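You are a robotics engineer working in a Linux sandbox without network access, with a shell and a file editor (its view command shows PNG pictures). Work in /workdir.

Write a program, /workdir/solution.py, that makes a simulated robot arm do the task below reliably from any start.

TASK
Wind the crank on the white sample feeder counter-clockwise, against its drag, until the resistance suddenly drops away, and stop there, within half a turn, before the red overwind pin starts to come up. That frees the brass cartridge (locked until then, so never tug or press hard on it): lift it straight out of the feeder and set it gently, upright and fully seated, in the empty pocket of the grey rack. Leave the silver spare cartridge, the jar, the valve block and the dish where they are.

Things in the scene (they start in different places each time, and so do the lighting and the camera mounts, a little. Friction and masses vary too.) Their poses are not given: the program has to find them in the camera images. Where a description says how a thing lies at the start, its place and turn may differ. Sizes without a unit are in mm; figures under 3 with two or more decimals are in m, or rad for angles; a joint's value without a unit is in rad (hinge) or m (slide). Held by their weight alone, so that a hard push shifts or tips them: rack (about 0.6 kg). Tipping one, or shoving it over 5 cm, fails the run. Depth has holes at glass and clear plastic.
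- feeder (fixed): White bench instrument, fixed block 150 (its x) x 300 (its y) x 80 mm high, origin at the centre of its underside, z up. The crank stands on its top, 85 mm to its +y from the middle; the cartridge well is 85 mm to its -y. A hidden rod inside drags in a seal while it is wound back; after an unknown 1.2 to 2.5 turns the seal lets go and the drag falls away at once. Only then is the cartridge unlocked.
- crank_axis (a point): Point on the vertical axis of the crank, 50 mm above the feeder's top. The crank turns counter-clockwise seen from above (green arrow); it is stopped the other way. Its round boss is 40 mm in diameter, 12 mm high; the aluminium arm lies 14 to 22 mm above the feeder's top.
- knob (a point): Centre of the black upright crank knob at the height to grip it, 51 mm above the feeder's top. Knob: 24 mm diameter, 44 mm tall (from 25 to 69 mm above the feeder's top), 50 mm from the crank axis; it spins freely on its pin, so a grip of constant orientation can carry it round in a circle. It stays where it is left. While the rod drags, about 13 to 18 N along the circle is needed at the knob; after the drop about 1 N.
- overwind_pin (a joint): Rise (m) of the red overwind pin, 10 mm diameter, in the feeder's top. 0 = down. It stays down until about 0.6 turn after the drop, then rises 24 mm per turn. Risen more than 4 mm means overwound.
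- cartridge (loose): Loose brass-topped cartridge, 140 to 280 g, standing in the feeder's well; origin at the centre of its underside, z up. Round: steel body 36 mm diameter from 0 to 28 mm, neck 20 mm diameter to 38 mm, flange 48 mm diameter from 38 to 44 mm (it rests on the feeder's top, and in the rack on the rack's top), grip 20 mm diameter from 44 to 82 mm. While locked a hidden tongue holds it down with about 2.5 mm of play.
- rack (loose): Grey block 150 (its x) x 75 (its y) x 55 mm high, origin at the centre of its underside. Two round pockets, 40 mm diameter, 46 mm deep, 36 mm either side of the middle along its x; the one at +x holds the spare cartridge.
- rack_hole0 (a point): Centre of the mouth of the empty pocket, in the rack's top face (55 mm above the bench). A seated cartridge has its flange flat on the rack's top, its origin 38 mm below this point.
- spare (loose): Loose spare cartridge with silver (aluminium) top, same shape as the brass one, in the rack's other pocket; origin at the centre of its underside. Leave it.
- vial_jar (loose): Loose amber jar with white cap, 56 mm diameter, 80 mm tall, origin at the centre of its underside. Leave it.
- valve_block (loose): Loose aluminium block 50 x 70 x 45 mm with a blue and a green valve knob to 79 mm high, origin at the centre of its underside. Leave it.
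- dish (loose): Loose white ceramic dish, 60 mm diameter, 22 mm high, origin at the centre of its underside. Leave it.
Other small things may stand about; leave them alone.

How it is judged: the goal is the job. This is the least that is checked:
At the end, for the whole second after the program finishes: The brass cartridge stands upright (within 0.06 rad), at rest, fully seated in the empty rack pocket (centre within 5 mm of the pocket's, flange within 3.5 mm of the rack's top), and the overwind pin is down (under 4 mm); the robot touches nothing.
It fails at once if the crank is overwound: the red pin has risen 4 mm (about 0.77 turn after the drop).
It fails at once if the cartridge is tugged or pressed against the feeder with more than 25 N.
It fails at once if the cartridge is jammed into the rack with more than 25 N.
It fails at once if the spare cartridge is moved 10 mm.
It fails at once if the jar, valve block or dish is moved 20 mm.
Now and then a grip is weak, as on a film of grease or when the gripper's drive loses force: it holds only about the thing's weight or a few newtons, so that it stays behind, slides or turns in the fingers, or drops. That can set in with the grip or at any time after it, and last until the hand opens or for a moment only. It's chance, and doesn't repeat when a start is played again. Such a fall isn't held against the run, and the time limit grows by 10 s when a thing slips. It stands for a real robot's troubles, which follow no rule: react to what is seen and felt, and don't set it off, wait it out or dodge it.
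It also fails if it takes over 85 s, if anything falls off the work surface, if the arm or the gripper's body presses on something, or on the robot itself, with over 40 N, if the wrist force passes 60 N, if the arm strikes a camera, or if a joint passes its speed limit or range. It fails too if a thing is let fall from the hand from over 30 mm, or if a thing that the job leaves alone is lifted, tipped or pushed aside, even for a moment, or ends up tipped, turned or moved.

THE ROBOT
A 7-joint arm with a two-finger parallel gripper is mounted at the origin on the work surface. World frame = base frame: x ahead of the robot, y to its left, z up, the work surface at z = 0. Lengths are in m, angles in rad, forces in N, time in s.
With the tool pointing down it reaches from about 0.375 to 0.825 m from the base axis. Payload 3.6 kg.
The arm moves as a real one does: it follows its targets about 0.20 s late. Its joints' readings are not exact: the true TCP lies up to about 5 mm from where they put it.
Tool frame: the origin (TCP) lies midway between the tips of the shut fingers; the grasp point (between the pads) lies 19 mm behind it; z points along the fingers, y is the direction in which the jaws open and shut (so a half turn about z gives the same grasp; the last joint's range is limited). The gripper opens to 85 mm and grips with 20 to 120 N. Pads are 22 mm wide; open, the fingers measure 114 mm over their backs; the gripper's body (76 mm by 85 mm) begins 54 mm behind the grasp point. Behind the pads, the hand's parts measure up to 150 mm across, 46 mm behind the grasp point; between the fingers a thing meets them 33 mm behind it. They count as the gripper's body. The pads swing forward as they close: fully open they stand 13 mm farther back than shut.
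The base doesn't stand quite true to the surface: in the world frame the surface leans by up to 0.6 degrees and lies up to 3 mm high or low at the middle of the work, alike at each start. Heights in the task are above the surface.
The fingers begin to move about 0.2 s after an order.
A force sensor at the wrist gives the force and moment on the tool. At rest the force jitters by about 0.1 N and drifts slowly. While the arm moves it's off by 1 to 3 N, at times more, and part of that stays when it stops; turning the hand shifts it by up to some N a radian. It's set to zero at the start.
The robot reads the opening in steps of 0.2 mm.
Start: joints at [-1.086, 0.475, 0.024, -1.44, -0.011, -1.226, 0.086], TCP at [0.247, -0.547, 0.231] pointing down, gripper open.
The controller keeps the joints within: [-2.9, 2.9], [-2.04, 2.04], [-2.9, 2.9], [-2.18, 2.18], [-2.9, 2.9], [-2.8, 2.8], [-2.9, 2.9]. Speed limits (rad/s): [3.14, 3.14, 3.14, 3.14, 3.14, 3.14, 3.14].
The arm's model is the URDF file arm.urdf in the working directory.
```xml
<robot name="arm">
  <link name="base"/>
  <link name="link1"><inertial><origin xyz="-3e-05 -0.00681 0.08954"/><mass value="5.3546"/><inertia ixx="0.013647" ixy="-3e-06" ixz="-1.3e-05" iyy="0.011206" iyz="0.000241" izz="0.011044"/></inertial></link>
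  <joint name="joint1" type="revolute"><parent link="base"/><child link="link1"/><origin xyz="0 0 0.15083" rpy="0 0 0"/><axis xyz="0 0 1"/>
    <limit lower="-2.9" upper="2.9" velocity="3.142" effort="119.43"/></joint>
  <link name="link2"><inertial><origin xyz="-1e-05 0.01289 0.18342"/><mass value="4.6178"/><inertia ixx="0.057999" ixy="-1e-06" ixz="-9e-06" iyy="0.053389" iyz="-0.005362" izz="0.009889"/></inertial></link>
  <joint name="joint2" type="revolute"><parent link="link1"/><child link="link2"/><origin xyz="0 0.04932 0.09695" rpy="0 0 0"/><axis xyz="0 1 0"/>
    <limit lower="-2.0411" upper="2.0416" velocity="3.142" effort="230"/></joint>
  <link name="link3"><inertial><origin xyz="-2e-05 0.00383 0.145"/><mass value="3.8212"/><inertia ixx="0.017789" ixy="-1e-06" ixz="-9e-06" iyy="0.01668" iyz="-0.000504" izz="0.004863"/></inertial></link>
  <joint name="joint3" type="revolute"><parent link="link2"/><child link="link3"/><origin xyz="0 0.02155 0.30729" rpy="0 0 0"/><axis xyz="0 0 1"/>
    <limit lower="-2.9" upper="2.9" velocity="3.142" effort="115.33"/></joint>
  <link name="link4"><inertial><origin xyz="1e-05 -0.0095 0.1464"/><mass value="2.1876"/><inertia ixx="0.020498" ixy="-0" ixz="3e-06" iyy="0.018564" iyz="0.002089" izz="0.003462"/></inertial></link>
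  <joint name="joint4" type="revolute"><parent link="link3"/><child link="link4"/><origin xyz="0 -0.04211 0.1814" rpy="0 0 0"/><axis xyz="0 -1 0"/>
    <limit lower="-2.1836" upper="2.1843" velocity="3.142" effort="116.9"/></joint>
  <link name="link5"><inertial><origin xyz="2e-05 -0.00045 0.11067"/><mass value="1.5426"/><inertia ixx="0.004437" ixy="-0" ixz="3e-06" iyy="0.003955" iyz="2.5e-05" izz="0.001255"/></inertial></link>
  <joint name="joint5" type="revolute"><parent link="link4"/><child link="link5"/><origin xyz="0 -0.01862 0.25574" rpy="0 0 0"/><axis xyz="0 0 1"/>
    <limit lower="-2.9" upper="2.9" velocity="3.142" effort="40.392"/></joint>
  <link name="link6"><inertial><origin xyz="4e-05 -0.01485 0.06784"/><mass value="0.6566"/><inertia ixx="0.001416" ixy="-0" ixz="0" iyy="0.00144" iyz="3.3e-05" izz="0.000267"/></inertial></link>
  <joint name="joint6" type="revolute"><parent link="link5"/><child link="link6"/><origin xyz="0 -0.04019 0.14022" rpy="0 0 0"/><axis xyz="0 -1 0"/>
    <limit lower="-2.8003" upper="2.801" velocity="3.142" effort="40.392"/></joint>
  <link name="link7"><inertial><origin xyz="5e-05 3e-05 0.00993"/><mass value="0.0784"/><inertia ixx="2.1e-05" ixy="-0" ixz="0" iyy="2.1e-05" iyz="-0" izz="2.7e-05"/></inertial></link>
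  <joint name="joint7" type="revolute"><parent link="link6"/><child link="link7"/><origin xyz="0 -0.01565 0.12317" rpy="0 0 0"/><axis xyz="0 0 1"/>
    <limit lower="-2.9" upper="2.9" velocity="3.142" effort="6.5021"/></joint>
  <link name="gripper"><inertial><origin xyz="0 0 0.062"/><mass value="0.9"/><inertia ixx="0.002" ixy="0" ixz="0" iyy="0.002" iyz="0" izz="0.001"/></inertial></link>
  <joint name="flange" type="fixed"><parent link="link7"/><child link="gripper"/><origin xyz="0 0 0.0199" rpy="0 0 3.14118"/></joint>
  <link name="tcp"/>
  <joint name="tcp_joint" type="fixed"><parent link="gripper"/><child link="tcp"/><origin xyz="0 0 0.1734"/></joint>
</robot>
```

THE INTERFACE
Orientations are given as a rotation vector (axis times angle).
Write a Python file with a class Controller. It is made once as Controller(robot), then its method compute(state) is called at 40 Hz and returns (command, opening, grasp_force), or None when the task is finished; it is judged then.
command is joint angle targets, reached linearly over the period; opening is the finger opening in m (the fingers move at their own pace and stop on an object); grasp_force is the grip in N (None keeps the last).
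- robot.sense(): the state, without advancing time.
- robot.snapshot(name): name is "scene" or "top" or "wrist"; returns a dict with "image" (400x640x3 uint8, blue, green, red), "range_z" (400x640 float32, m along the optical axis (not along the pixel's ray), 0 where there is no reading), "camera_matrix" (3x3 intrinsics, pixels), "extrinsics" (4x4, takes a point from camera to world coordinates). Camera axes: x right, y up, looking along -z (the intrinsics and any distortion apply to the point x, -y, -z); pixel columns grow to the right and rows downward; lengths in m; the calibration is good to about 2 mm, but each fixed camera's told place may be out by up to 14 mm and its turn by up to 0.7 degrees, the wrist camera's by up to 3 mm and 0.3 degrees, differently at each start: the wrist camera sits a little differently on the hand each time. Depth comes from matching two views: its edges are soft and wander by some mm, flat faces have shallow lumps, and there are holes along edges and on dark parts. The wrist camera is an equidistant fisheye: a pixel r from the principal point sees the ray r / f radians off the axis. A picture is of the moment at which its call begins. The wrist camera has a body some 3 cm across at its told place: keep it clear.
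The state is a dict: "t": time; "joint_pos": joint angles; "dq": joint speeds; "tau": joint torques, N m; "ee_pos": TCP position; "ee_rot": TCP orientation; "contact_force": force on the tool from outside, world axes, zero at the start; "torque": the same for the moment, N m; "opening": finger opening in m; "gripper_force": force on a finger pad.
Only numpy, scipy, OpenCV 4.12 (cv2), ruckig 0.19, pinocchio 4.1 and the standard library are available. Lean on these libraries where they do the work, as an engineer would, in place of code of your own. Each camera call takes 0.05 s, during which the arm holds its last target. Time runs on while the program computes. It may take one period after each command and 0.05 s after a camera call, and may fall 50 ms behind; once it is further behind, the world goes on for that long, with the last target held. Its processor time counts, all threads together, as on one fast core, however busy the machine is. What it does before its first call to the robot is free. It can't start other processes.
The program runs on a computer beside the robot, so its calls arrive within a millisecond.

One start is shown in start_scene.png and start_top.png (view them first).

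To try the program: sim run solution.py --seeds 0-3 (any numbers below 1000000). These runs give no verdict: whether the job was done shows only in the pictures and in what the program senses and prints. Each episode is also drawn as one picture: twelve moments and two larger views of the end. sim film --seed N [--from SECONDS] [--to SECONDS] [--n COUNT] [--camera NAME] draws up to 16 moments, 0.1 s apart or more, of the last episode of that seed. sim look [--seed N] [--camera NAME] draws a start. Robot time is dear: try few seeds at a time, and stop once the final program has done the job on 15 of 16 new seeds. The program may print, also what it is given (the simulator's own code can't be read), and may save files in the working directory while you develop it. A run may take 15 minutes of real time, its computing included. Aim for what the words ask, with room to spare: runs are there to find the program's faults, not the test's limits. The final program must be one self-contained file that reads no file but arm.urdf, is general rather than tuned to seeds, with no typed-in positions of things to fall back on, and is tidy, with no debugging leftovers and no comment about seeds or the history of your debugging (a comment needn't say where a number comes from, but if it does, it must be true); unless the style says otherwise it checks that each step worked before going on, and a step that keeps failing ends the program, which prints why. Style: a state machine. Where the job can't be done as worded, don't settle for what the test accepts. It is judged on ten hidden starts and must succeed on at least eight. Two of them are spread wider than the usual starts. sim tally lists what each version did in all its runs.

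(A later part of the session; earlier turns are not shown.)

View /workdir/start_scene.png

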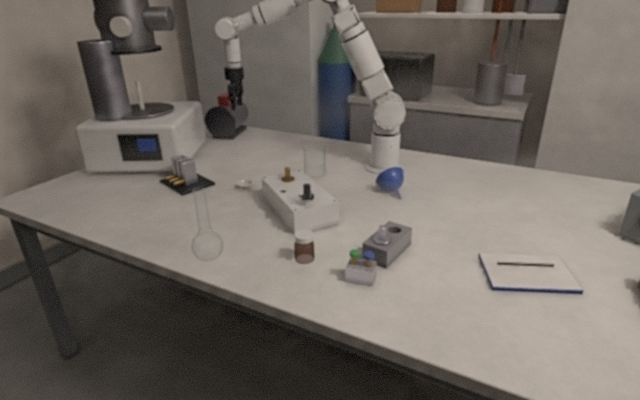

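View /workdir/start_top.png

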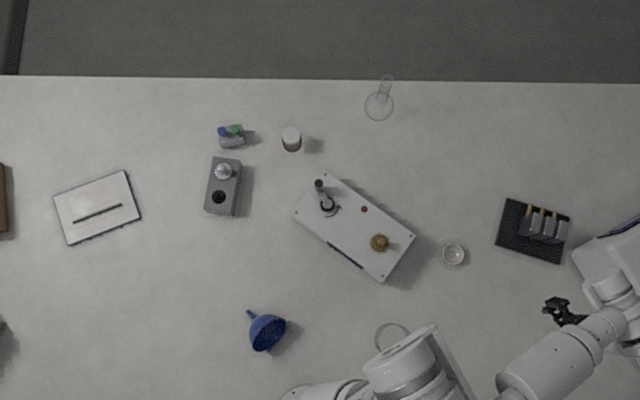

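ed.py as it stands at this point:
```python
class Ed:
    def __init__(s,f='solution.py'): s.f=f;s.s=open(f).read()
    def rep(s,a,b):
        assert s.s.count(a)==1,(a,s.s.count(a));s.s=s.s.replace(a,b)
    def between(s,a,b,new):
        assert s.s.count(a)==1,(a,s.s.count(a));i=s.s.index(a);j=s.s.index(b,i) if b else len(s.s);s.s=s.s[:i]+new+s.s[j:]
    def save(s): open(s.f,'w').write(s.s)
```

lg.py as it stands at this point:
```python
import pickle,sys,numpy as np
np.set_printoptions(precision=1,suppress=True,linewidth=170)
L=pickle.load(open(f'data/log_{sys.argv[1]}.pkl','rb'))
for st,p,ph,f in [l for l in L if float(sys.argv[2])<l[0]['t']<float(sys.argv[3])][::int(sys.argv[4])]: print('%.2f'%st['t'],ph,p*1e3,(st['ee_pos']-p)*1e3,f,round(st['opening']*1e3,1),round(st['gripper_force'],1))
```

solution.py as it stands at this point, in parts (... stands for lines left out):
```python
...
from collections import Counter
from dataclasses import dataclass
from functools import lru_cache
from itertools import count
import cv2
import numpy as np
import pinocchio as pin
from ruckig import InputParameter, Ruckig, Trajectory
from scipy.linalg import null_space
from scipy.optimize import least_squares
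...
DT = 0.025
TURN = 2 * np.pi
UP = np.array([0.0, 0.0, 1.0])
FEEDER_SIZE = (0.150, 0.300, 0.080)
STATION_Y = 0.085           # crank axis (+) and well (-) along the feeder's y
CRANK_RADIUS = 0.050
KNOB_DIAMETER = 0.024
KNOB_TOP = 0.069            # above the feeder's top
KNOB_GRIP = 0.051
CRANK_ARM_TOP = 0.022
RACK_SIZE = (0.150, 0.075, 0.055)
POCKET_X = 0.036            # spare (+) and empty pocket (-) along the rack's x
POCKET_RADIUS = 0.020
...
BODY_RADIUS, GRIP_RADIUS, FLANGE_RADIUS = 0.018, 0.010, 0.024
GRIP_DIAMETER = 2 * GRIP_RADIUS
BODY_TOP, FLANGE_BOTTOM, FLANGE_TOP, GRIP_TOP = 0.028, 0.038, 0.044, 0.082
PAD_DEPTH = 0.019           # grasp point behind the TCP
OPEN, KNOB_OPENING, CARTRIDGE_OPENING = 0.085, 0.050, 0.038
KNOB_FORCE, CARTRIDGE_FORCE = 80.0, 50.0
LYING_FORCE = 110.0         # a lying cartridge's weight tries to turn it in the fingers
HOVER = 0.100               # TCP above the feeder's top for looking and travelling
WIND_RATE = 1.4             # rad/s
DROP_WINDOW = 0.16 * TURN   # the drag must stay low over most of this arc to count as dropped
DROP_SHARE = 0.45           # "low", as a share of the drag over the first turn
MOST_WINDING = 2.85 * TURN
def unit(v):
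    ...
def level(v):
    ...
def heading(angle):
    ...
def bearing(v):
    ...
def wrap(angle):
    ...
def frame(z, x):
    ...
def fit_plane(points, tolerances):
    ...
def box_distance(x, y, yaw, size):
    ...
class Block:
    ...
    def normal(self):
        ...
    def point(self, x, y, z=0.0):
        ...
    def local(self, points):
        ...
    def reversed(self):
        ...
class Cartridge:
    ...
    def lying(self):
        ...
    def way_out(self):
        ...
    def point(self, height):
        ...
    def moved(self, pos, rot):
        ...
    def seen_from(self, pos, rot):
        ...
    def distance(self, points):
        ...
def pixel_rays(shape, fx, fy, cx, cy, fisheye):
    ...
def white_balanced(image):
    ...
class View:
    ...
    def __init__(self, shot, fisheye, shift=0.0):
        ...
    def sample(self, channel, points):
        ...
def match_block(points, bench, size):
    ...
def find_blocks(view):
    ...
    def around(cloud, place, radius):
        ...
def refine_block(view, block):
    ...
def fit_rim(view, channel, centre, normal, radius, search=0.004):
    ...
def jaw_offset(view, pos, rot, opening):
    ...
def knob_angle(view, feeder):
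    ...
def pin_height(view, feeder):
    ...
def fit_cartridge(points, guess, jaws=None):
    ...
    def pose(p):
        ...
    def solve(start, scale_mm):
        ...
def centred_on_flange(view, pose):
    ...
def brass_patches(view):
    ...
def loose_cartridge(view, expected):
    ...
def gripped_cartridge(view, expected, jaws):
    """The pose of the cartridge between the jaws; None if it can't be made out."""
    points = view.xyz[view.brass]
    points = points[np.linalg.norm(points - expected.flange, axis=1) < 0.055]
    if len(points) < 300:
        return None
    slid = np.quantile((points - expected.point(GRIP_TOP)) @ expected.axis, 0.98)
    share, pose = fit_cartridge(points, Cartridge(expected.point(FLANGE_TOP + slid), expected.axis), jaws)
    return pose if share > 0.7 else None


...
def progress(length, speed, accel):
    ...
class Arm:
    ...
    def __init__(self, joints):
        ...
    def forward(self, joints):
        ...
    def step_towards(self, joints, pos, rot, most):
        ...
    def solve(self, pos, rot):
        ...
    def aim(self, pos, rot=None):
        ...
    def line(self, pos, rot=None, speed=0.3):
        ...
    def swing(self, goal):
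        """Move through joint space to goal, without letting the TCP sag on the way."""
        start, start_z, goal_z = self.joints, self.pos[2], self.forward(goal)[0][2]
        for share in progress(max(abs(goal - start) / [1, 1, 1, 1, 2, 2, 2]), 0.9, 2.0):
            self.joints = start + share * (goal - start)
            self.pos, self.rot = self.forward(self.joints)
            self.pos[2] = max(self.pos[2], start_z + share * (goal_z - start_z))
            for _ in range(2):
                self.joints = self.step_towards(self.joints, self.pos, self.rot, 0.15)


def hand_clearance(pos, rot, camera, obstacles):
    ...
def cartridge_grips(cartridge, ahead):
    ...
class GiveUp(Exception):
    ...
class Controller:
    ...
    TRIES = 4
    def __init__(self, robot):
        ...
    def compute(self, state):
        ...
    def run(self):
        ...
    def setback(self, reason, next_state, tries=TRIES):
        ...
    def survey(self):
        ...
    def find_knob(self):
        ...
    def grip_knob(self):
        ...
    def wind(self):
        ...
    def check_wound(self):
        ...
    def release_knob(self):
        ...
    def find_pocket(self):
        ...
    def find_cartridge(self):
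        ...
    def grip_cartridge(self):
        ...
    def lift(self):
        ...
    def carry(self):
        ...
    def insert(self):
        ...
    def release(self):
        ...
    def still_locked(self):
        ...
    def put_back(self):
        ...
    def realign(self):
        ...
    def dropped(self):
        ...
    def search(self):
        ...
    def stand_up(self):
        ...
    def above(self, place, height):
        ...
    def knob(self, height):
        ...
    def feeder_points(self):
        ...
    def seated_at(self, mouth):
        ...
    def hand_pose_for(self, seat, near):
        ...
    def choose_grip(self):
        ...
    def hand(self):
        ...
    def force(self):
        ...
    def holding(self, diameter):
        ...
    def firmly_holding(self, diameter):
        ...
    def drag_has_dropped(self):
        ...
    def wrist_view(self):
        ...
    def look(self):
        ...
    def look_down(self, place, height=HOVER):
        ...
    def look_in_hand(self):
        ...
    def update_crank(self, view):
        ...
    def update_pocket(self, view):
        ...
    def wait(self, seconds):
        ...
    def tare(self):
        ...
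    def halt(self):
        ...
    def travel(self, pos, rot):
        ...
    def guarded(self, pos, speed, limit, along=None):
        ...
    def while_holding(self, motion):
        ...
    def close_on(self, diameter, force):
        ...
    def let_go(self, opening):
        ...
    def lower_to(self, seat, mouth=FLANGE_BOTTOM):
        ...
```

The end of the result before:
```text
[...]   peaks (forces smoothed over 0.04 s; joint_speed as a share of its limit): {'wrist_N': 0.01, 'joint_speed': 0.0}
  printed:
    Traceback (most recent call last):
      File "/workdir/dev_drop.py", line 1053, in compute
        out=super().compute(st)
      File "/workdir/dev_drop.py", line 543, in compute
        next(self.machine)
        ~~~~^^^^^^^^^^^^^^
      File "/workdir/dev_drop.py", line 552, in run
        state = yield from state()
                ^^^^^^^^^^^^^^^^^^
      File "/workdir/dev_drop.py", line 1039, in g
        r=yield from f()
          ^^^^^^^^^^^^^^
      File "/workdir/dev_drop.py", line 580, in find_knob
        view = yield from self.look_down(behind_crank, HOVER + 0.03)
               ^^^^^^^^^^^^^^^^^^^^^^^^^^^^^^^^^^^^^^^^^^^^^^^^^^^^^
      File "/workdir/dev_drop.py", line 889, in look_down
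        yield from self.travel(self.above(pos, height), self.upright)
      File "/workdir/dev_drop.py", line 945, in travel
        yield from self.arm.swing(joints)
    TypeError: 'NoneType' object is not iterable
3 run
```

```bash
cd /workdir; python3 - <<'E'
from ed import Ed
e=Ed()
a="self.joints = self.step_towards(self.joints, self.pos, self.rot, 0.15)\n"
if a+"            yield\n" not in e.s: e.rep(a,a+"            yield\n")
e.save()
E
cat > t6.py <<'E'
from solution import *
a=Arm([-1.086,0.475,0.024,-1.44,-0.011,-1.226,0.086]);R=frame(-UP,heading(0));worst=0;n=0;zmin=1
rng=np.random.default_rng(0)
for i in range(60):
    c=Cartridge(np.array([rng.uniform(.4,.7),rng.uniform(-.2,.4),.024]),unit(heading(rng.uniform(0,7))+.158*UP))
    pos,rot=list(cartridge_grips(c,heading(0)))[rng.integers(24)]
    q=a.solve(np.r_[pos[:2],.2],rot);q0=a.solve(np.r_[pos[:2],.18],R)
    if q is None or q0 is None: continue
    for g in (q0,q,q0):
        Q=[a.joints]+[a.joints for _ in a.swing(g)];v=abs(np.diff(Q,axis=0)).max()/DT;worst=max(worst,v);zmin=min(zmin,min(a.forward(x)[0][2] for x in Q))
    n+=1
print(n,worst,zmin)
E
OMP_NUM_THREADS=1 python3 t6.py && { cat solution.py devtail.py f_misc.py > dev_misc.py; sim run dev_misc.py --seeds 13; }
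```

```text
44 1.8571437259369161 0.1799999873251044
seed 13: ran (66.5 s, 0.45 s of it while the program computed)
  peaks (forces smoothed over 0.04 s; joint_speed as a share of its limit): {'wrist_N': 23.91, 'joint_speed': 0.31}
  printed:
    inject knob loss 8.05
    8.4 s: the knob slipped; next: release_knob
    inject false drop
     drag 8.9 (p5 0.1) after 7.8; drop at 1.02, stop +0.02 turn pin 2.6 2.6
    27.9 s: the cartridge is still locked; next: find_knob
     drag 8.9 (p5 0.4) after -1.4; drop at 2.29, stop +0.17 turn pin 2.6 2.3
    inject pocket error
    55.7 s: the cartridge won't go into the pocket; next: realign
     final off [-1.7 -0.  -0. ] rack moved [ 0.1 -0.   0. ]
    Done: the cartridge is seated in the rack.
     id 42620 survey@0.0 find_knob@0.3 grip_knob@2.6[8N] wind@5.8[22N] release_knob@8.4 find_knob@9.5 grip_knob@10.6[10N] wind@13.8[17N] check_wound@16.8 find_pocket@18.6 find_cartridge@20.5 grip_cartridge@22.6[6N][0.2 0.  7.5]-0deg lift@25.5[12N][0.2 0.  7.5]-0deg still_locked@26.8[15N] find_knob@27.9 grip_knob@29.2[9N] wind@32.5[24N] check_wound@39.0 find_pocket@40.9 find_cartridge@42.6 grip_cartridge@44.7[5N][0.2 0.  7.4]-0deg lift@47.6[8N][-0.1  0.   7.5]-0deg carry@50.4 insert@53.3[6N][ 1.   0.5 12.1]-0deg realign@55.7 insert@57.9[5N][ 0.4  0.3 11.9]1deg release@62.8[4N] find_cartridge@64.0
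seed 13 drawn, picture: /workdir/pics/film_29_13.png
1 run
```

```bash
cd /workdir; python3 lg.py 42620 50.3 54.2 6; cat solution.py devtail.py f_drop.py > dev_drop.py; sim run dev_drop.py --seeds 1,14,15
```

```text
50.33 lift [ 525.2 -230.   134.8] [-3.9  1.4 -4.8] [-0.9  0.1 -2.5] 18.6 49.5
50.52 carry [ 525.2 -230.   137.4] [-0.7  0.6 -3.9] [ 0.1 -0.  -2.6] 18.6 49.5
50.67 carry [ 525.2 -230.   158. ] [ -0.6   0.6 -20.7] [-0.3 -0.5 -3.5] 18.6 49.5
50.83 carry [ 525.2 -230.   193.3] [ -0.3   0.6 -39. ] [ 0.6 -0.5 -3.8] 18.6 49.5
50.98 carry [ 525.2 -230.   219.3] [  0.3   0.9 -35.5] [-0.1 -0.2 -3. ] 18.6 49.5
51.12 carry [ 525.2 -230.   225. ] [  0.6   0.8 -15. ] [ 0.1  0.3 -2. ] 18.6 49.6
51.27 carry [ 525.1 -227.3  225. ] [ 0.3 -1.9 -3.8] [-0.2 -0.1 -2.3] 18.6 49.6
51.42 carry [ 524.1 -206.7  225. ] [  0.6 -21.7  -0.7] [ 0.  -0.1 -3.2] 18.6 49.5
51.58 carry [ 522.2 -166.3  225. ] [ -0.7 -50.8   1.1] [-0.7 -1.8 -3.2] 18.6 49.5
51.73 carry [ 520.  -121.3  225. ] [  4.4 -56.1   0.9] [ 0.5  0.4 -2.4] 18.8 39.5
51.88 carry [517.8 -76.4 225. ] [  5.2 -57.2   1.1] [-0.5 -0.6 -2.3] 18.1 51.5
52.02 carry [515.7 -31.4 225. ] [  5.6 -56.5   1.2] [-0.2 -0.5 -2.3] 18.1 51.5
52.17 carry [513.5  13.5 225. ] [  5.6 -55.7   1.3] [-0.7 -0.2 -2. ] 18.1 51.5
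52.33 carry [511.3  58.5 225. ] [  5.3 -55.7   1.3] [-0.8  0.2 -2.6] 18.1 51.5
52.48 carry [509.2 103.4 225. ] [  5.1 -55.8   1.3] [-0.2 -0.4 -2.1] 18.1 51.5
52.62 carry [507.  148.4 225. ] [  2.9 -56.2   1.3] [ 0.1 -0.4 -2.4] 18.1 51.5
52.77 carry [504.8 193.3 225. ] [  1.6 -56.9   2.4] [-0.3 -0.3 -2.4] 18.1 51.5
52.92 carry [502.9 234.3 225. ] [  1.2 -53.2   2.5] [-0.3 -0.1 -2.8] 18.1 51.5
53.08 carry [501.8 255.7 225. ] [  0.2 -33.5   2.5] [-1.   2.  -2.3] 18.1 51.5
53.23 carry [501.7 258.6 225. ] [ -0.8 -10.1   2.4] [-0.6  1.2 -2.3] 18.1 51.6
53.42 insert [501.7 258.6 224.9] [-0.9 -0.3  1.1] [-0.3  0.1 -2.6] 18.1 51.6
53.58 insert [501.7 258.6 214.9] [-0.3 -0.4  9.9] [-0.4 -0.1 -1.9] 18.1 51.6
53.73 insert [501.7 258.5 187.5] [ 2.4  0.6 30.3] [-0.3  0.  -1.1] 18.1 51.6
53.88 insert [501.6 258.4 157.5] [ 1.3  0.2 37.4] [-0.1  0.1 -3. ] 18.1 51.6
54.02 insert [501.6 258.2 129.1] [ 1.   0.1 37.8] [ 0.3 -0.2 -1.9] 18.1 51.6
54.17 insert [501.6 258.2 116.5] [ 0.9  0.1 22.8] [-0.1  0.6 -3. ] 18.1 51.6
seed 1: ran (61.64 s, 0.64 s of it while the program computed)
  peaks (forces smoothed over 0.04 s; joint_speed as a share of its limit): {'wrist_N': 22.74, 'joint_speed': 0.57}
  printed:
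     drag 8.8 (p5 7.0) after 0.2; drop at 1.68, stop +0.18 turn pin 2.9 3.6
    inject 4 28.0333
    28.6 s: the cartridge fell from the fingers; next: find_pocket
    30.8 s: the cartridge has moved; next: find_cartridge
     final off [-1.7  0.9 -0. ] rack moved [-0.5  1.3 -0. ]
    Done: the cartridge is seated in the rack.
     id 76889 survey@0.0 find_knob@0.4 grip_knob@2.9[8N] wind@6.1[23N] check_wound@14.7 find_pocket@16.5 find_cartridge@18.2 grip_cartridge@20.3[6N][1.  0.  6.4]0deg lift@23.1[6N][0.7 0.3 6.7]0deg carry@25.9 dropped@28.3 find_pocket@28.6 find_cartridge@29.7 find_cartridge@30.8 grip_cartridge@32.0[6N][17.9 -0.  -3.4]-66deg lift@37.2[6N][17.8 -0.  -3. ]-65deg stand_up@38.7[8N][18.1 -0.  -3.3]-66deg release@43.5[7N] find_cartridge@44.9 grip_cartridge@47.1[5N][0.2 0.3 6.6]0deg lift@49.8[3N][0.1 0.  6.7]0deg carry@51.3 insert@53.4[5N][0.8 0.3 6.6]1deg release@58.0[5N] find_cartridge@59.2
seed 14: ran (46.57 s, 0.42 s of it while the program computed)
  peaks (forces smoothed over 0.04 s; joint_speed as a share of its limit): {'wrist_N': 24.59, 'joint_speed': 0.31}
  printed:
     drag 9.1 (p5 7.5) after -1.2; drop at 1.76, stop +0.19 turn pin 2.8 2.9
    inject 1 26.9167
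    27.5 s: the cartridge fell from the fingers; next: find_pocket
    30.5 s: the cartridge has moved; next: find_cartridge
     final off [-1.5 -0.8 -0.1] rack moved [-0.2 -0.   0.2]
    Done: the cartridge is seated in the rack.
     id 69661 survey@0.0 find_knob@0.3 grip_knob@2.9[14N] wind@6.0[25N] check_wound@15.0 find_pocket@16.8 find_cartridge@18.3 grip_cartridge@20.1[6N][0.7 0.  6.7]0deg lift@23.0[6N][0.1 0.3 6.8]1deg carry@25.8 dropped@27.2 find_pocket@27.5 find_cartridge@28.9 find_cartridge@30.5 grip_cartridge@31.6[4N][1.  0.5 6.4]1deg lift@34.6[4N][0.9 0.5 6.6]0deg carry@36.1 insert@38.0[4N][1.  0.3 6.5]1deg release@42.8[4N] find_cartridge@44.0
seed 15: ran (61.73 s, 0.6 s of it while the program computed)
  peaks (forces smoothed over 0.04 s; joint_speed as a share of its limit): {'wrist_N': 22.79, 'joint_speed': 0.57}
  printed:
     drag 8.7 (p5 7.3) after -1.5; drop at 1.34, stop +0.18 turn pin 2.6 3.0
    inject 0 25.6417
    26.2 s: the cartridge fell from the fingers; next: find_pocket
    29.7 s: the cartridge has moved; next: find_cartridge
     final off [-2.1  0.  -0. ] rack moved [ 0.4 -0.2  0.1]
    Done: the cartridge is seated in the rack.
     id 56480 survey@0.0 find_knob@0.3 grip_knob@2.6[6N] wind@5.8[25N] check_wound@12.9 find_pocket@14.8 find_cartridge@16.7 grip_cartridge@18.8[8N][1.1 0.3 7.1]-0deg lift@21.7[8N][1.  0.3 7.1]0deg carry@24.5 dropped@25.9 find_pocket@26.2 find_cartridge@27.9 find_cartridge@29.7 grip_cartridge@31.2[4N][18.1  0.   4.1]-51deg lift@36.3[4N][18.1  0.   4.3]-51deg stand_up@37.7[4N][18.3  0.   4.1]-51deg release@43.9[3N] find_cartridge@45.2 grip_cartridge@46.9[9N][0.7 0.5 7. ]0deg lift@49.6[4N][0.4 0.3 7.1]-0deg carry@51.0 insert@53.1[5N][0.9 0.3 7. ]0deg release@58.0[6N] find_cartridge@59.2
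seed 1 drawn, picture: /workdir/pics/film_32_1.png
seed 14 drawn, picture: /workdir/pics/film_32_14.png
seed 15 drawn, picture: /workdir/pics/film_32_15.png
3 run
```

```bash
cd /workdir; python3 lg.py 42620 47.5 50.5 8; sed -n 1,45p solution.py; sed -n '/^class GiveUp/,$p' solution.py; awk 'length>104{print FILENAME": "FNR": "length}' solution.py
```

```text
47.52 grip_cartridge [ 525.  -229.6   88.8] [ 0.1 -0.1  0.2] [ 0.1 -0.1  4.7] 18.6 50.3
47.77 lift [ 525.  -229.6   89.5] [ 0.1 -0.1 -0.4] [ 0.2 -0.2  4.8] 18.6 50.3
47.98 lift [ 525.  -229.6   90.5] [ 0.  -0.1 -1.4] [ 0.  -0.5  4.9] 18.6 50.3
48.17 lift [ 525.  -229.6   91.5] [-0.3  0.1 -2.4] [ 2.2 -1.6  3. ] 18.6 50.1
48.38 lift [ 525.  -229.6   92.5] [-0.6  0.2 -3.3] [ 4.6 -2.7 -0.3] 18.6 49.7
48.58 lift [ 525.  -229.6   93.5] [-0.8  0.2 -4.1] [ 5.1 -3.2 -3.3] 18.6 49.4
48.77 lift [ 525.  -229.6   94.5] [-0.9  0.2 -4.3] [ 5.3 -3.3 -3.9] 18.6 49.4
48.98 lift [ 525.  -229.6   95.5] [-0.9  0.1 -4.3] [ 5.1 -2.8 -3.7] 18.6 49.4
49.17 lift [ 525.1 -229.6   96.5] [-0.9  0.1 -4.3] [ 5.1 -3.3 -3.7] 18.6 49.4
49.38 lift [ 525.1 -229.7   98.1] [-0.9  0.1 -5. ] [ 5.3 -3.  -3.9] 18.6 49.4
49.58 lift [ 525.1 -229.7  107.9] [ -1.1  -0.  -11.5] [ 5.6 -2.8 -4.3] 18.6 49.4
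49.77 lift [ 525.2 -229.8  117.9] [ -1.2  -0.2 -12.9] [ 4.9 -2.5 -3.6] 18.6 49.4
49.98 lift [ 525.2 -229.9  127.9] [ -1.3  -0.1 -13.2] [ 4.7 -2.6 -3.8] 18.6 49.4
50.17 lift [ 525.2 -230.   134.8] [ -1.4  -0.  -10.3] [ 3.8 -1.9 -3.7] 18.6 49.4
50.42 carry [ 525.2 -230.   134.8] [-1.8  1.2 -2.6] [-0.5 -0.2 -2.4] 18.6 49.5
"""Wind the feeder's crank until its drag drops, then move the brass cartridge to the rack."""
from collections import Counter
from dataclasses import dataclass
from functools import lru_cache
from itertools import count

import cv2
import numpy as np
import pinocchio as pin
from ruckig import InputParameter, Ruckig, Trajectory
from scipy.linalg import null_space
from scipy.optimize import least_squares

cv2.setNumThreads(1)

DT = 0.025
TURN = 2 * np.pi
UP = np.array([0.0, 0.0, 1.0])

FEEDER_SIZE = (0.150, 0.300, 0.080)
STATION_Y = 0.085           # crank axis (+) and well (-) along the feeder's y
CRANK_RADIUS = 0.050
KNOB_DIAMETER = 0.024
KNOB_TOP = 0.069            # above the feeder's top
KNOB_GRIP = 0.051
CRANK_ARM_TOP = 0.022
RACK_SIZE = (0.150, 0.075, 0.055)
POCKET_X = 0.036            # spare (+) and empty pocket (-) along the rack's x
POCKET_RADIUS = 0.020

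# The cartridge; heights are from its underside.
BODY_RADIUS, GRIP_RADIUS, FLANGE_RADIUS = 0.018, 0.010, 0.024
GRIP_DIAMETER = 2 * GRIP_RADIUS
BODY_TOP, FLANGE_BOTTOM, FLANGE_TOP, GRIP_TOP = 0.028, 0.038, 0.044, 0.082

PAD_DEPTH = 0.019           # grasp point behind the TCP
OPEN, KNOB_OPENING, CARTRIDGE_OPENING = 0.085, 0.050, 0.038
KNOB_FORCE, CARTRIDGE_FORCE = 80.0, 50.0
LYING_FORCE = 110.0         # a lying cartridge's weight tries to turn it in the fingers
HOVER = 0.100               # TCP above the feeder's top for looking and travelling

WIND_RATE = 1.4             # rad/s
DROP_WINDOW = 0.16 * TURN   # the drag must stay low over most of this arc to count as dropped
DROP_SHARE = 0.45           # "low", as a share of the drag over the first turn
MOST_WINDING = 2.85 * TURN
class GiveUp(Exception):
    """The job can't go on; the message says why."""


class Controller:
    """State machine. A state is a generator: it yields once a period and returns the next state.

    survey > find_knob > grip_knob > wind > check_wound > find_pocket > find_cartridge
    > grip_cartridge > lift > carry > insert > release > find_cartridge (seen seated: the end)

    A failed check leads back to an earlier state or to a recovery state: release_knob,
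    still_locked, put_back, dropped, search, stand_up, realign.
    """

    TRIES = 4

    def __init__(self, robot):
        self.robot = robot
        self.sensed = robot.sense()
        self.arm = Arm(self.sensed["joint_pos"])
        self.opening, self.grip_force = OPEN, CARTRIDGE_FORCE
        self.force_zero = np.zeros(3)
        self.setbacks = Counter()

        self.feeder = self.rack = self.pocket = None
        self.upright = None         # the hand's usual orientation
        self.camera = None          # the wrist camera's place in the tool frame
        self.camera_error = 0.0     # how far that place is out along the jaws' direction
        self.pin_down = None        # the pin's height before winding
        self.crank_start = None
        self.crank_angle = 0.0      # on the feeder, counting whole turns too
        self.drags = []             # (angle wound, force against the winding)
        self.cartridge = None       # pose in the world, as last known
        self.held = None            # its pose in the tool frame
        self.obstacles = None       # points around it

        self.machine = self.run()

    def compute(self, state):
        self.sensed = state
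        try:
            next(self.machine)
        except StopIteration:
            return None
        return self.arm.joints, self.opening, self.grip_force

    def run(self):
        state = self.survey
        try:
            while state is not None:
                state = yield from state()
            print("Done: the cartridge is seated in the rack.")
        except GiveUp as reason:
            print(f"Gave up in {state.__name__}: {reason}.")

    def setback(self, reason, next_state, tries=TRIES):
        """Go on to next_state after a failed check, unless that check keeps failing."""
        self.setbacks[reason] += 1
        if self.setbacks[reason] >= tries:
            raise GiveUp(f"{reason} ({tries} times)")
        print(f"{self.sensed['t']:.1f} s: {reason}; next: {next_state.__name__}")
        return next_state

    # ---- states: the crank

    def survey(self):
        found = find_blocks(View(self.robot.snapshot("top"), fisheye=False))
        yield
        if found is None:
            return self.setback("the feeder or the rack isn't seen from above", self.survey)
        self.feeder, self.rack = found
        self.camera_error = jaw_offset(self.wrist_view(), *self.hand, self.sensed["opening"])
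        along_rack = self.rack.axes[:, 0]
        self.upright = frame(-UP, along_rack * np.copysign(1, along_rack @ self.feeder.top))
        return self.find_knob

    def find_knob(self):
        behind_crank = self.feeder.point(0, STATION_Y) - 0.025 * self.upright[:, 0]
        view = yield from self.look_down(behind_crank, HOVER + 0.03)
        feeder = refine_block(view, self.feeder)
        if feeder is None:
            return self.setback("the feeder isn't seen from the wrist", self.find_knob)
        self.feeder = feeder
        if not self.update_crank(view):
            return self.setback("the knob isn't seen", self.find_knob)
        if self.crank_start is None:
            self.crank_start = self.crank_angle
            self.pin_down = pin_height(view, feeder)
            self.upright = frame(-feeder.normal, self.upright[:, 0])
        self.cartridge = self.seated_at(feeder.point(0, -STATION_Y))
        return self.grip_knob

    def grip_knob(self):
        self.opening = KNOB_OPENING
        yield from self.arm.line(self.knob(HOVER), self.upright)
        yield from self.tare()
        self.update_crank(self.wrist_view())
        if not (yield from self.guarded(self.knob(KNOB_GRIP - PAD_DEPTH), 0.08, 10.0)):
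            return self.setback("the fingers met something at the knob", self.release_knob)
        if not (yield from self.close_on(KNOB_DIAMETER, KNOB_FORCE)):
            return self.setback("no firm grip on the knob", self.release_knob)
        return self.wind

    def wind(self):
        """Carry the knob round, correcting the circle's centre from how the hand is guided."""
        axes, normal = self.feeder.axes, self.feeder.normal
        centre = seen_centre = self.feeder.point(0, STATION_Y, KNOB_GRIP - PAD_DEPTH)
        lead = gripped_at = self.crank_angle
        rate = 0.0
        while True:
            rate = min(rate + 2.5 * DT, WIND_RATE)
            lead += rate * DT
            self.arm.aim(centre + CRANK_RADIUS * axes @ heading(lead))
            yield
            spoke = (self.sensed["ee_pos"] - centre) @ axes
            self.crank_angle += wrap(bearing(spoke) - self.crank_angle)
            outward = axes @ heading(self.crank_angle)
            stretch = np.hypot(*spoke[:2]) - CRANK_RADIUS
            centre = centre + DT * (outward * (1.5 * stretch + 1e-4 * self.force @ outward)
                                    + normal * (1.5e-4 * self.force @ normal))
            if not self.firmly_holding(KNOB_DIAMETER) or np.linalg.norm(centre - seen_centre) > 0.009:
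                yield from self.halt()
                return self.setback("the knob slipped", self.release_knob, tries=6)
            if np.linalg.norm(self.force) > 42.0 or lead - self.crank_angle > 1.2:
                yield from self.halt()
                return self.setback("the crank resists too much", self.release_knob)
            wound = self.crank_angle - self.crank_start
            self.drags.append((wound, self.force @ np.cross(outward, normal)))
            if self.crank_angle - gripped_at > DROP_WINDOW and self.drag_has_dropped():
                return self.check_wound
            if wound > MOST_WINDING:
                yield from self.let_go(KNOB_OPENING)
                raise GiveUp("the drag never dropped")

    def check_wound(self):
        """A lost knob feels like the drop too, so see that the knob really came along."""
        yield from self.wait(0.35)
        hand_angle = bearing(self.feeder.local(self.sensed["ee_pos"]) - [0, STATION_Y, 0])
        yield from self.let_go(KNOB_OPENING)
        view = yield from self.look()
        pin_now = pin_height(view, self.feeder)
        if None not in (pin_now, self.pin_down) and pin_now - self.pin_down > 0.004:
            raise GiveUp("the overwind pin is up")
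        if self.update_crank(view) and abs(wrap(self.crank_angle - hand_angle)) > 0.5:
            return self.setback("the knob stayed behind", self.find_knob)
        return self.find_pocket

    def release_knob(self):
        yield from self.let_go(KNOB_OPENING)
        return self.find_knob

    # ---- states: the cartridge

    def find_pocket(self):
        view = yield from self.look_down(self.rack.point(-POCKET_X, 0))
        if not self.update_pocket(view):
            return self.setback("the rack isn't seen from the wrist", self.find_pocket)
        return self.find_cartridge

    def find_cartridge(self):
        expected = self.cartridge
        view = yield from self.look_down(expected.flange)
        found = loose_cartridge(view, expected.flange)
        if found is None:
            return self.setback("the cartridge isn't where it was expected", self.search)
        self.cartridge = found
        standing = found.axis @ self.feeder.normal > np.cos(0.05)
        if np.linalg.norm(level(found.flange - expected.flange)) > (0.03 if standing else 0.004):
            return self.setback("the cartridge has moved", self.find_cartridge, tries=12)
        if standing:
            found.axis = self.feeder.normal
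        if np.linalg.norm(found.flange - self.pocket) < 0.06:
            self.update_pocket(view)
            off = (found.flange - self.seated_at(self.pocket).flange) @ self.rack.axes
            if standing and np.hypot(*off[:2]) < 0.005 and abs(off[2]) < 0.002:
                return None
        points = view.xyz[::2, ::2][view.valid[::2, ::2]]
        self.obstacles = points[(points[:, 2] < self.arm.pos[2] - 0.02)
                                & (np.linalg.norm(points - found.flange, axis=1) < 0.3)
                                & (found.distance(points) > 0.008)]
        return self.grip_cartridge

    def grip_cartridge(self):
        pos, rot, approach = self.choose_grip()
        self.opening = CARTRIDGE_OPENING
        if not np.allclose(rot, self.arm.rot, atol=0.1):
            yield from self.travel(self.above(approach, HOVER + 0.02), rot)
        yield from self.arm.line(approach, rot)
        yield from self.tare()
        if not (yield from self.guarded(pos, 0.06, 6.0)):
            return self.setback("the fingers met something at the cartridge", self.release)
        force = LYING_FORCE if self.cartridge.lying else CARTRIDGE_FORCE
        if not (yield from self.close_on(GRIP_DIAMETER, force)):
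            return self.setback("no firm grip on the cartridge", self.release)
        self.held = self.cartridge.seen_from(pos, rot)
        self.look_in_hand()
        return self.lift

    def lift(self):
        """Lift it clear, creeping through the lock's play, and see that the grip has held."""
        gripped, start, out = self.held, self.arm.pos, self.cartridge.way_out
        in_well = np.linalg.norm(self.cartridge.flange - self.feeder.point(0, -STATION_Y)) < 0.012
        for rise, speed in ((0.008, 0.005 if in_well else 0.05), (FLANGE_BOTTOM + 0.008, 0.05)):
            for _ in self.arm.line(start + rise * out, speed=speed):
                yield
                if self.force @ out < -8.0:
                    yield from self.halt()
                    if in_well:
                        return self.still_locked
                    return self.setback("the cartridge is caught", self.put_back)
                if not self.firmly_holding(GRIP_DIAMETER):
                    yield from self.halt()
                    return self.setback("the grip on the cartridge has weakened", self.put_back)
        yield from self.wait(0.15)
        self.look_in_hand()
        if self.cartridge.lying:
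            return self.stand_up
        if np.linalg.norm(self.held.flange - gripped.flange) > 0.003:
            return self.setback("the cartridge slides in the fingers", self.put_back)
        return self.carry

    def carry(self):
        seat = self.seated_at(self.pocket)
        start, goal = self.arm.pos, self.hand_pose_for(seat, self.upright)[0]
        path = np.linspace(start, goal, 50)
        over_knob = np.linalg.norm(level(path - self.knob(0)), axis=1).min() < 0.06
        height = (KNOB_TOP if over_knob else CRANK_ARM_TOP) + 0.028 + self.held.point(0)[2]
        for pos, rot in ((self.above(start, height), None), (self.above(goal, height), self.upright)):
            if not (yield from self.while_holding(self.arm.line(pos, rot))):
                return self.dropped
        yield from self.wait(0.1)
        return self.insert

    def insert(self):
        gap = yield from self.lower_to(self.seated_at(self.pocket))
        if gap is None:
            return self.dropped
        if gap > 0.004:
            return self.setback("the cartridge won't go into the pocket", self.realign)
        return self.release

    def release(self):
        yield from self.let_go(CARTRIDGE_OPENING)
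        return self.find_cartridge

    # ---- states: recovery

    def still_locked(self):
        yield from self.let_go(CARTRIDGE_OPENING)
        return self.setback("the cartridge is still locked", self.find_knob, tries=2)

    def put_back(self):
        yield from self.lower_to(self.cartridge)
        return self.release

    def realign(self):
        """Back out, step aside to see the pocket past the cartridge, and come over it again."""
        over = self.arm.pos + 0.04 * UP
        for pos in (over, over - 0.04 * self.upright[:, 0]):
            yield from self.arm.line(pos)
        self.update_pocket((yield from self.look()))
        yield from self.arm.line(over)
        return self.insert

    def dropped(self):
        self.cartridge = self.held.moved(*self.hand)
        yield from self.let_go(CARTRIDGE_OPENING)
        return self.setback("the cartridge fell from the fingers", self.find_pocket)

    def search(self):
        middle = (self.feeder.top + self.rack.top) / 2
        ring = [middle + 0.2 * heading(angle) for angle in np.arange(0, TURN, TURN / 4)]
        for place in [self.cartridge.flange, *ring, self.feeder.point(0, -2 * STATION_Y)]:
            view = yield from self.look_down(place, 2 * HOVER)
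            found = loose_cartridge(view, place)
            if found is not None:
                self.cartridge = found
                return self.find_cartridge
        raise GiveUp("the cartridge is nowhere to be seen")

    def stand_up(self):
        """Stand a cartridge that was picked up lying on the clear middle of the feeder's top."""
        seat = Cartridge(self.feeder.point(-0.025, -0.02, FLANGE_TOP), self.feeder.normal)
        obstacles = self.feeder_points()
        righted = self.hand_pose_for(seat, self.arm.rot)[1]
        options = []
        for yaw in np.arange(0, TURN, TURN / 16):
            pos, rot = self.hand_pose_for(seat, pin.exp3(yaw * UP) @ righted)
            joints = self.arm.solve(self.above(pos, HOVER + 0.05), rot)
            if (joints is not None and self.arm.solve(pos, rot) is not None
                    and hand_clearance(pos, rot, self.camera, obstacles) > 0.015):
                options.append(joints)
        if not options:
            yield from self.put_back()
            raise GiveUp("the arm can't reach a pose that stands the cartridge up")
        joints = min(options, key=lambda q: np.linalg.norm(q - self.arm.joints))
        for motion in (self.arm.line(self.above(self.arm.pos, HOVER + 0.05)), self.arm.swing(joints)):
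            if not (yield from self.while_holding(motion)):
                return self.dropped
        if (yield from self.lower_to(seat, mouth=0.004)) is None:
            return self.dropped
        return self.release

    # ---- places

    def above(self, place, height):
        """The point over a place at a height above the feeder's top."""
        return np.append(place[:2], self.feeder.top[2] + height)

    def knob(self, height):
        x, y, _ = CRANK_RADIUS * heading(self.crank_angle)
        return self.feeder.point(x, STATION_Y + y, height)

    def feeder_points(self):
        """Points on the feeder's top, on the disc that the crank sweeps, and up the knob."""
        x, y = (np.mgrid[-0.5:0.5:30j, -0.5:0.5:60j].reshape(2, -1).T * FEEDER_SIZE[:2]).T
        z = np.where(np.hypot(x, y - STATION_Y) < CRANK_RADIUS, CRANK_ARM_TOP, 0.0)
        points = self.feeder.top + np.column_stack([x, y, z]) @ self.feeder.axes.T
        knob = points[np.linalg.norm(level(points - self.knob(0)), axis=1) < KNOB_DIAMETER / 2]
        layers = [level(knob) + self.knob(h)[2] * UP for h in np.linspace(CRANK_ARM_TOP, KNOB_TOP, 6)]
        return np.vstack([points, *layers])

    def seated_at(self, mouth):
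        normal = self.feeder.normal
        return Cartridge(mouth + (FLANGE_TOP - FLANGE_BOTTOM) * normal, normal)

    def hand_pose_for(self, seat, near):
        """The TCP pose, turned least from near, that puts the held cartridge at seat."""
        rot = pin.Quaternion.FromTwoVectors(near @ self.held.axis, seat.axis).matrix() @ near
        return seat.flange - rot @ self.held.flange, rot

    def choose_grip(self):
        """The first reachable grip with room around the hand, or else the roomiest."""
        best, best_room = None, -0.001
        for pos, rot in cartridge_grips(self.cartridge, self.upright[:, 0]):
            approach = pos - 0.045 * rot[:, 2]
            way = (pos, approach, self.above(approach, HOVER + 0.02))
            if any(self.arm.solve(p, rot) is None for p in way):
                continue
            room = min(hand_clearance(p, rot, self.camera, self.obstacles) for p in way[:2])
            if room > best_room:
                best, best_room = (pos, rot, approach), room
            if room > 0.006:
                break
        if best is None:
            raise GiveUp("the hand can't get at the cartridge")
        return best

    # ---- sensing

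    @property
    def hand(self):
        return self.sensed["ee_pos"], pin.exp3(self.sensed["ee_rot"])

    @property
    def force(self):
        return self.sensed["contact_force"] - self.force_zero

    def holding(self, diameter):
        return -0.004 < self.sensed["opening"] - diameter < 0.003

    def firmly_holding(self, diameter):
        return self.holding(diameter) and self.sensed["gripper_force"] > 0.7 * self.grip_force

    def drag_has_dropped(self):
        wound, drag = np.transpose(self.drags)
        if wound[-1] < TURN:
            return False
        recent = drag[wound > wound[-1] - DROP_WINDOW]
        return np.quantile(recent, 0.75) < DROP_SHARE * np.median(drag[wound < TURN])

    def wrist_view(self):
        self.sensed = self.robot.sense()
        pos, rot = self.hand
        view = View(self.robot.snapshot("wrist"), fisheye=True, shift=-self.camera_error * rot[:, 1])
        self.camera = (view.origin - pos) @ rot
        return view

    def look(self):
        yield from self.wait(0.45)
        return self.wrist_view()

    def look_down(self, place, height=HOVER):
        """Bring the wrist camera over a place, or as near as the arm reaches, and look."""
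        self.opening = OPEN
        pos = level(place - 0.035 * self.upright[:, 0])
        pos = unit(pos) * np.clip(np.linalg.norm(pos), 0.39, 0.76)
        yield from self.travel(self.above(pos, height), self.upright)
        return (yield from self.look())

    def look_in_hand(self):
        """Measure how the cartridge sits in the fingers; if unclear, the last pose stands."""
        view = self.wrist_view()
        pos, rot = self.hand
        found = gripped_cartridge(view, self.held.moved(pos, rot), rot[:, 1])
        if found is not None:
            flange_in_view = found.axis @ rot[:, 2] < -0.95
            found = centred_on_flange(view, found) if flange_in_view else found
            self.held = found.seen_from(pos, rot)

    def update_crank(self, view):
        angle = knob_angle(view, self.feeder)
        if angle is not None:
            self.crank_angle += wrap(angle - self.crank_angle)
        return angle is not None

    def update_pocket(self, view):
        """Place the pocket by the rack's outline and, if nothing covers it, by its own rim."""
        rack = refine_block(view, self.rack)
        if rack is None:
            return False
        self.rack, self.pocket = rack, rack.point(-POCKET_X, 0)
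        rim = np.array([[self.pocket + POCKET_RADIUS * heading(a) for a in np.linspace(0, TURN, 24)]])
        if view.sample(view.brass, rim).mean() < 0.1:
            self.pocket = fit_rim(view, view.hsv[..., 2], self.pocket, rack.normal, POCKET_RADIUS)
        return True

    # ---- actions

    def wait(self, seconds):
        for _ in range(round(seconds / DT)):
            yield

    def tare(self):
        """Let the arm come to rest and zero the force there."""
        yield from self.wait(0.2)
        readings = []
        for _ in self.wait(0.1):
            yield
            readings.append(self.sensed["contact_force"])
        self.force_zero = np.mean(readings, axis=0)

    def halt(self):
        """Take the target back to where the lagging arm is, so that it stops pushing on."""
        pos = self.sensed["ee_pos"].copy()
        for _ in self.wait(0.15):
            self.arm.aim(pos)
            yield

    def travel(self, pos, rot):
        joints = self.arm.solve(pos, rot)
        if joints is None:
            raise GiveUp(f"{np.round(pos, 3)} is out of reach")
        yield from self.arm.swing(joints)

    def guarded(self, pos, speed, limit, along=None):
        """Move straight to pos; halt and return False if the force, or its part along, passes limit."""
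        for _ in self.arm.line(pos, speed=speed):
            yield
            if (np.linalg.norm(self.force) if along is None else self.force @ along) > limit:
                yield from self.halt()
                return False
        return True

    def while_holding(self, motion):
        """Run a motion; break it off and return False if the cartridge leaves the fingers."""
        for _ in motion:
            yield
            if not self.holding(GRIP_DIAMETER):
                return False
            if np.linalg.norm(self.force) > 22.0:
                yield from self.halt()
                raise GiveUp("the hand ran into something")
        return True

    def close_on(self, diameter, force):
        yield from self.tare()
        self.opening, self.grip_force = 0.0, force
        yield from self.wait(0.65)
        return self.firmly_holding(diameter)

    def let_go(self, opening):
        """Open the fingers, draw them back along themselves and rise to travelling height."""
        self.opening = opening
        for _ in self.wait(1.5):
            yield
            if self.sensed["opening"] > opening - 0.002:
                break
        else:
            raise GiveUp("the fingers don't open")
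        if self.arm.rot[2, 2] > -0.99:
            yield from self.arm.line(self.arm.pos - 0.045 * self.arm.rot[:, 2])
        yield from self.arm.line(np.maximum(self.arm.pos, self.above(self.arm.pos, HOVER)))

    def lower_to(self, seat, mouth=FLANGE_BOTTOM):
        """Lower the cartridge onto seat until it touches; returns the gap left, None if it's lost.

        It goes slowly at the end and where the gap is mouth, at which it may meet a pocket's rim.
        """
        out = seat.way_out
        self.look_in_hand()
        pos, rot = self.hand_pose_for(seat, self.arm.rot)
        if (self.arm.pos - pos) @ out > mouth:
            entry = pos + (mouth + 0.006) * out
            if not (yield from self.while_holding(self.arm.line(entry, rot, speed=0.2))):
                return None
            yield from self.tare()
        crept = 0.0
        for tick in count():
            if not self.holding(GRIP_DIAMETER):
                return None
            if self.force @ out > 3.0 or np.linalg.norm(level(self.force)) > 8.0 or crept > 0.006:
                break
            if tick % 12 == 0:
                self.look_in_hand()
            gap = (self.held.moved(self.arm.pos, self.arm.rot).flange - seat.flange) @ out
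            speed = 0.006 if abs(gap - mouth) < 0.003 else 0.025
            if gap < 0.002:
                speed = 0.003
                crept += speed * DT
            sideways = level(self.force - np.clip(self.force, -1.5, 1.5))
            self.arm.aim(self.arm.pos + DT * (6e-4 * sideways - speed * out))
            yield
        yield from self.halt()
        self.look_in_hand()
        self.cartridge = self.held.moved(*self.hand)
        return (self.cartridge.flange - seat.flange) @ out
solution.py: 391: 106
```

```bash
cd /workdir; python3 - <<'E'
from ed import Ed
e=Ed()
e.between("        for rise, speed in ((0.008","        yield from self.wait(0.15)\n        self.look_in_hand()",'''        while (risen := (self.arm.pos - start) @ out) < FLANGE_BOTTOM + 0.008:
            self.slide((0.005 if in_well and risen < 0.008 else 0.05) * out)
            yield
            if self.force @ out < -8.0:
                yield from self.halt()
                if in_well:
                    return self.still_locked
                return self.setback("the cartridge is caught", self.put_back)
            if not self.firmly_holding(GRIP_DIAMETER):
                yield from self.halt()
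                return self.setback("the grip on the cartridge has weakened", self.put_back)
''')
e.rep('''            sideways = level(self.force - np.clip(self.force, -1.5, 1.5))
            self.arm.aim(self.arm.pos + DT * (6e-4 * sideways - speed * out))
''','''            self.slide(-speed * out)
''')
e.between("    def guarded(","                yield from self.halt()\n                return False",'''    def slide(self, velocity):
        """Advance by one period, giving way to any sideways force from a wall."""
        sideways = level(self.force - np.clip(self.force, -1.5, 1.5))
        self.arm.aim(self.arm.pos + DT * (velocity + 6e-4 * sideways))

    def guarded(self, pos, speed, limit):
        """Move straight to pos; halt and return False if the force passes limit."""
        for _ in self.arm.line(pos, speed=speed):
            yield
            if np.linalg.norm(self.force) > limit:
''')
e.rep("return -0.004 < self","return -0.005 < self")
e.rep('''    share, pose = fit_cartridge(points, Cartridge(expected.point(FLANGE_TOP + slid), expected.axis), jaws)
''','''    guess = Cartridge(expected.point(FLANGE_TOP + slid), expected.axis)
    share, pose = fit_cartridge(points, guess, jaws)
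''')
e.rep('''            print("Done: the cartridge is seated in the rack.")
''','')
e.rep('''            print(f"Gave up in {state.__name__}: {reason}.")
''','''            self.report(f"gave up in {state.__name__}: {reason}")

    def report(self, message):
        print(f"{self.sensed['t']:.1f} s: {message}")
''')
e.rep('''print(f"{self.sensed['t']:.1f} s: {reason}; next: {next_state.__name__}")''','''self.report(f"{reason}; next: {next_state.__name__}")''')
e.rep('''            if standing and np.hypot(*off[:2]) < 0.005 and abs(off[2]) < 0.002:
''','''            if standing and np.hypot(*off[:2]) < 0.005 and abs(off[2]) < 0.002:
                self.report(f"done; the cartridge is seated {1e3 * np.hypot(*off[:2]):.1f} mm off "
                            f"centre, its flange {1e3 * off[2]:+.1f} mm from the rack's top")
''')
e.rep('''            return self.setback("the knob stayed behind", self.find_knob)
''','''            return self.setback("the knob stayed behind", self.find_knob)
        self.report(f"the drag dropped; wound {(self.crank_angle - self.crank_start) / TURN:.2f} turns")
''')
e.rep("    TRIES = 4\n\n","")
e.rep("tries=TRIES","tries=4")
e.save()
E
cat > t7.py <<'E'
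import solution as S_
from solution import *
import pickle,glob
orig=S_.match_block;mm=cv2.minMaxLoc
def mb(points,bench,size):
    sc=[];cv2.minMaxLoc=lambda a:(sc.append(mm(a)[1]),mm(a))[1]
    b=orig(points,bench,size);s1=max(sc);sc.clear();l=b.local(points)
    orig(points[box_distance(l[:,0],l[:,1],0,size)>.01],bench,size);print('%.2f/%.2f'%(s1,max(sc)),end='  ');return b
S_.match_block=mb
T=[pickle.load(open(f,'rb'))[0][2] for f in glob.glob('data/shots_*_0.pkl')]+[pickle.load(open(f,'rb'))[0]['top'][0] for f in glob.glob('data/p1_*')]
for t in T:
    v=View(t,False);F,K=find_blocks(v);B=v.xyz[v.brass];P=v.xyz[v.valid]
    ar=lambda c,p,r:c[np.linalg.norm(c[:,:2]-p[:2],axis=1)<r]
    print([len(ar(B,F.point(0,y),.035)) for y in(-.085,.085)],[round(float(ar(P,K.point(x,0),.018)[:,2].sum()),1) for x in(.036,-.036)])
E
python3 t7.py && sim run solution.py --seeds 100-103
```

```text
0.89/0.09  0.79/0.19  [144, 0] [8.6, 1.2]
0.91/0.09  0.82/0.22  [144, 0] [11.5, 2.2]
0.91/0.09  0.77/0.18  [128, 0] [11.8, 2.3]
0.90/0.10  0.80/0.19  [155, 0] [12.0, 2.6]
0.90/0.11  0.77/0.20  [124, 0] [11.2, 2.7]
0.90/0.09  0.81/0.20  [134, 0] [9.0, 1.3]
0.90/0.09  0.79/0.21  [144, 0] [11.6, 2.3]
0.90/0.09  0.79/0.20  [130, 0] [12.8, 2.2]
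0.90/0.09  0.81/0.20  [134, 0] [9.0, 1.3]
seed 100: ran (38.42 s, 0.32 s of it while the program computed)
  peaks (forces smoothed over 0.04 s; joint_speed as a share of its limit): {'wrist_N': 28.48, 'joint_speed': 0.31}
  printed:
    17.3 s: the drag dropped; wound 2.07 turns
    37.1 s: done; the cartridge is seated 1.5 mm off centre, its flange -0.1 mm from the rack's top
seed 101: ran (39.78 s, 0.23 s of it while the program computed)
  peaks (forces smoothed over 0.04 s; joint_speed as a share of its limit): {'wrist_N': 22.87, 'joint_speed': 0.31}
  printed:
    18.8 s: the drag dropped; wound 2.47 turns
    38.4 s: done; the cartridge is seated 1.0 mm off centre, its flange -0.0 mm from the rack's top
seed 102: ran (37.49 s, 0.24 s of it while the program computed)
  peaks (forces smoothed over 0.04 s; joint_speed as a share of its limit): {'wrist_N': 32.78, 'joint_speed': 0.3}
  printed:
    16.2 s: the drag dropped; wound 1.90 turns
    36.1 s: done; the cartridge is seated 1.9 mm off centre, its flange -0.1 mm from the rack's top
seed 103: ran (34.69 s, 0.24 s of it while the program computed)
  peaks (forces smoothed over 0.04 s; joint_speed as a share of its limit): {'wrist_N': 42.25, 'joint_speed': 0.31}
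  printed:
    14.6 s: the drag dropped; wound 1.44 turns
    33.3 s: done; the cartridge is seated 2.3 mm off centre, its flange -0.0 mm from the rack's top
seed 100 drawn, picture: /workdir/pics/film_36_100.png
seed 101 drawn, picture: /workdir/pics/film_36_101.png
seed 102 drawn, picture: /workdir/pics/film_36_102.png
seed 103 drawn, picture: /workdir/pics/film_36_103.png
4 run
```

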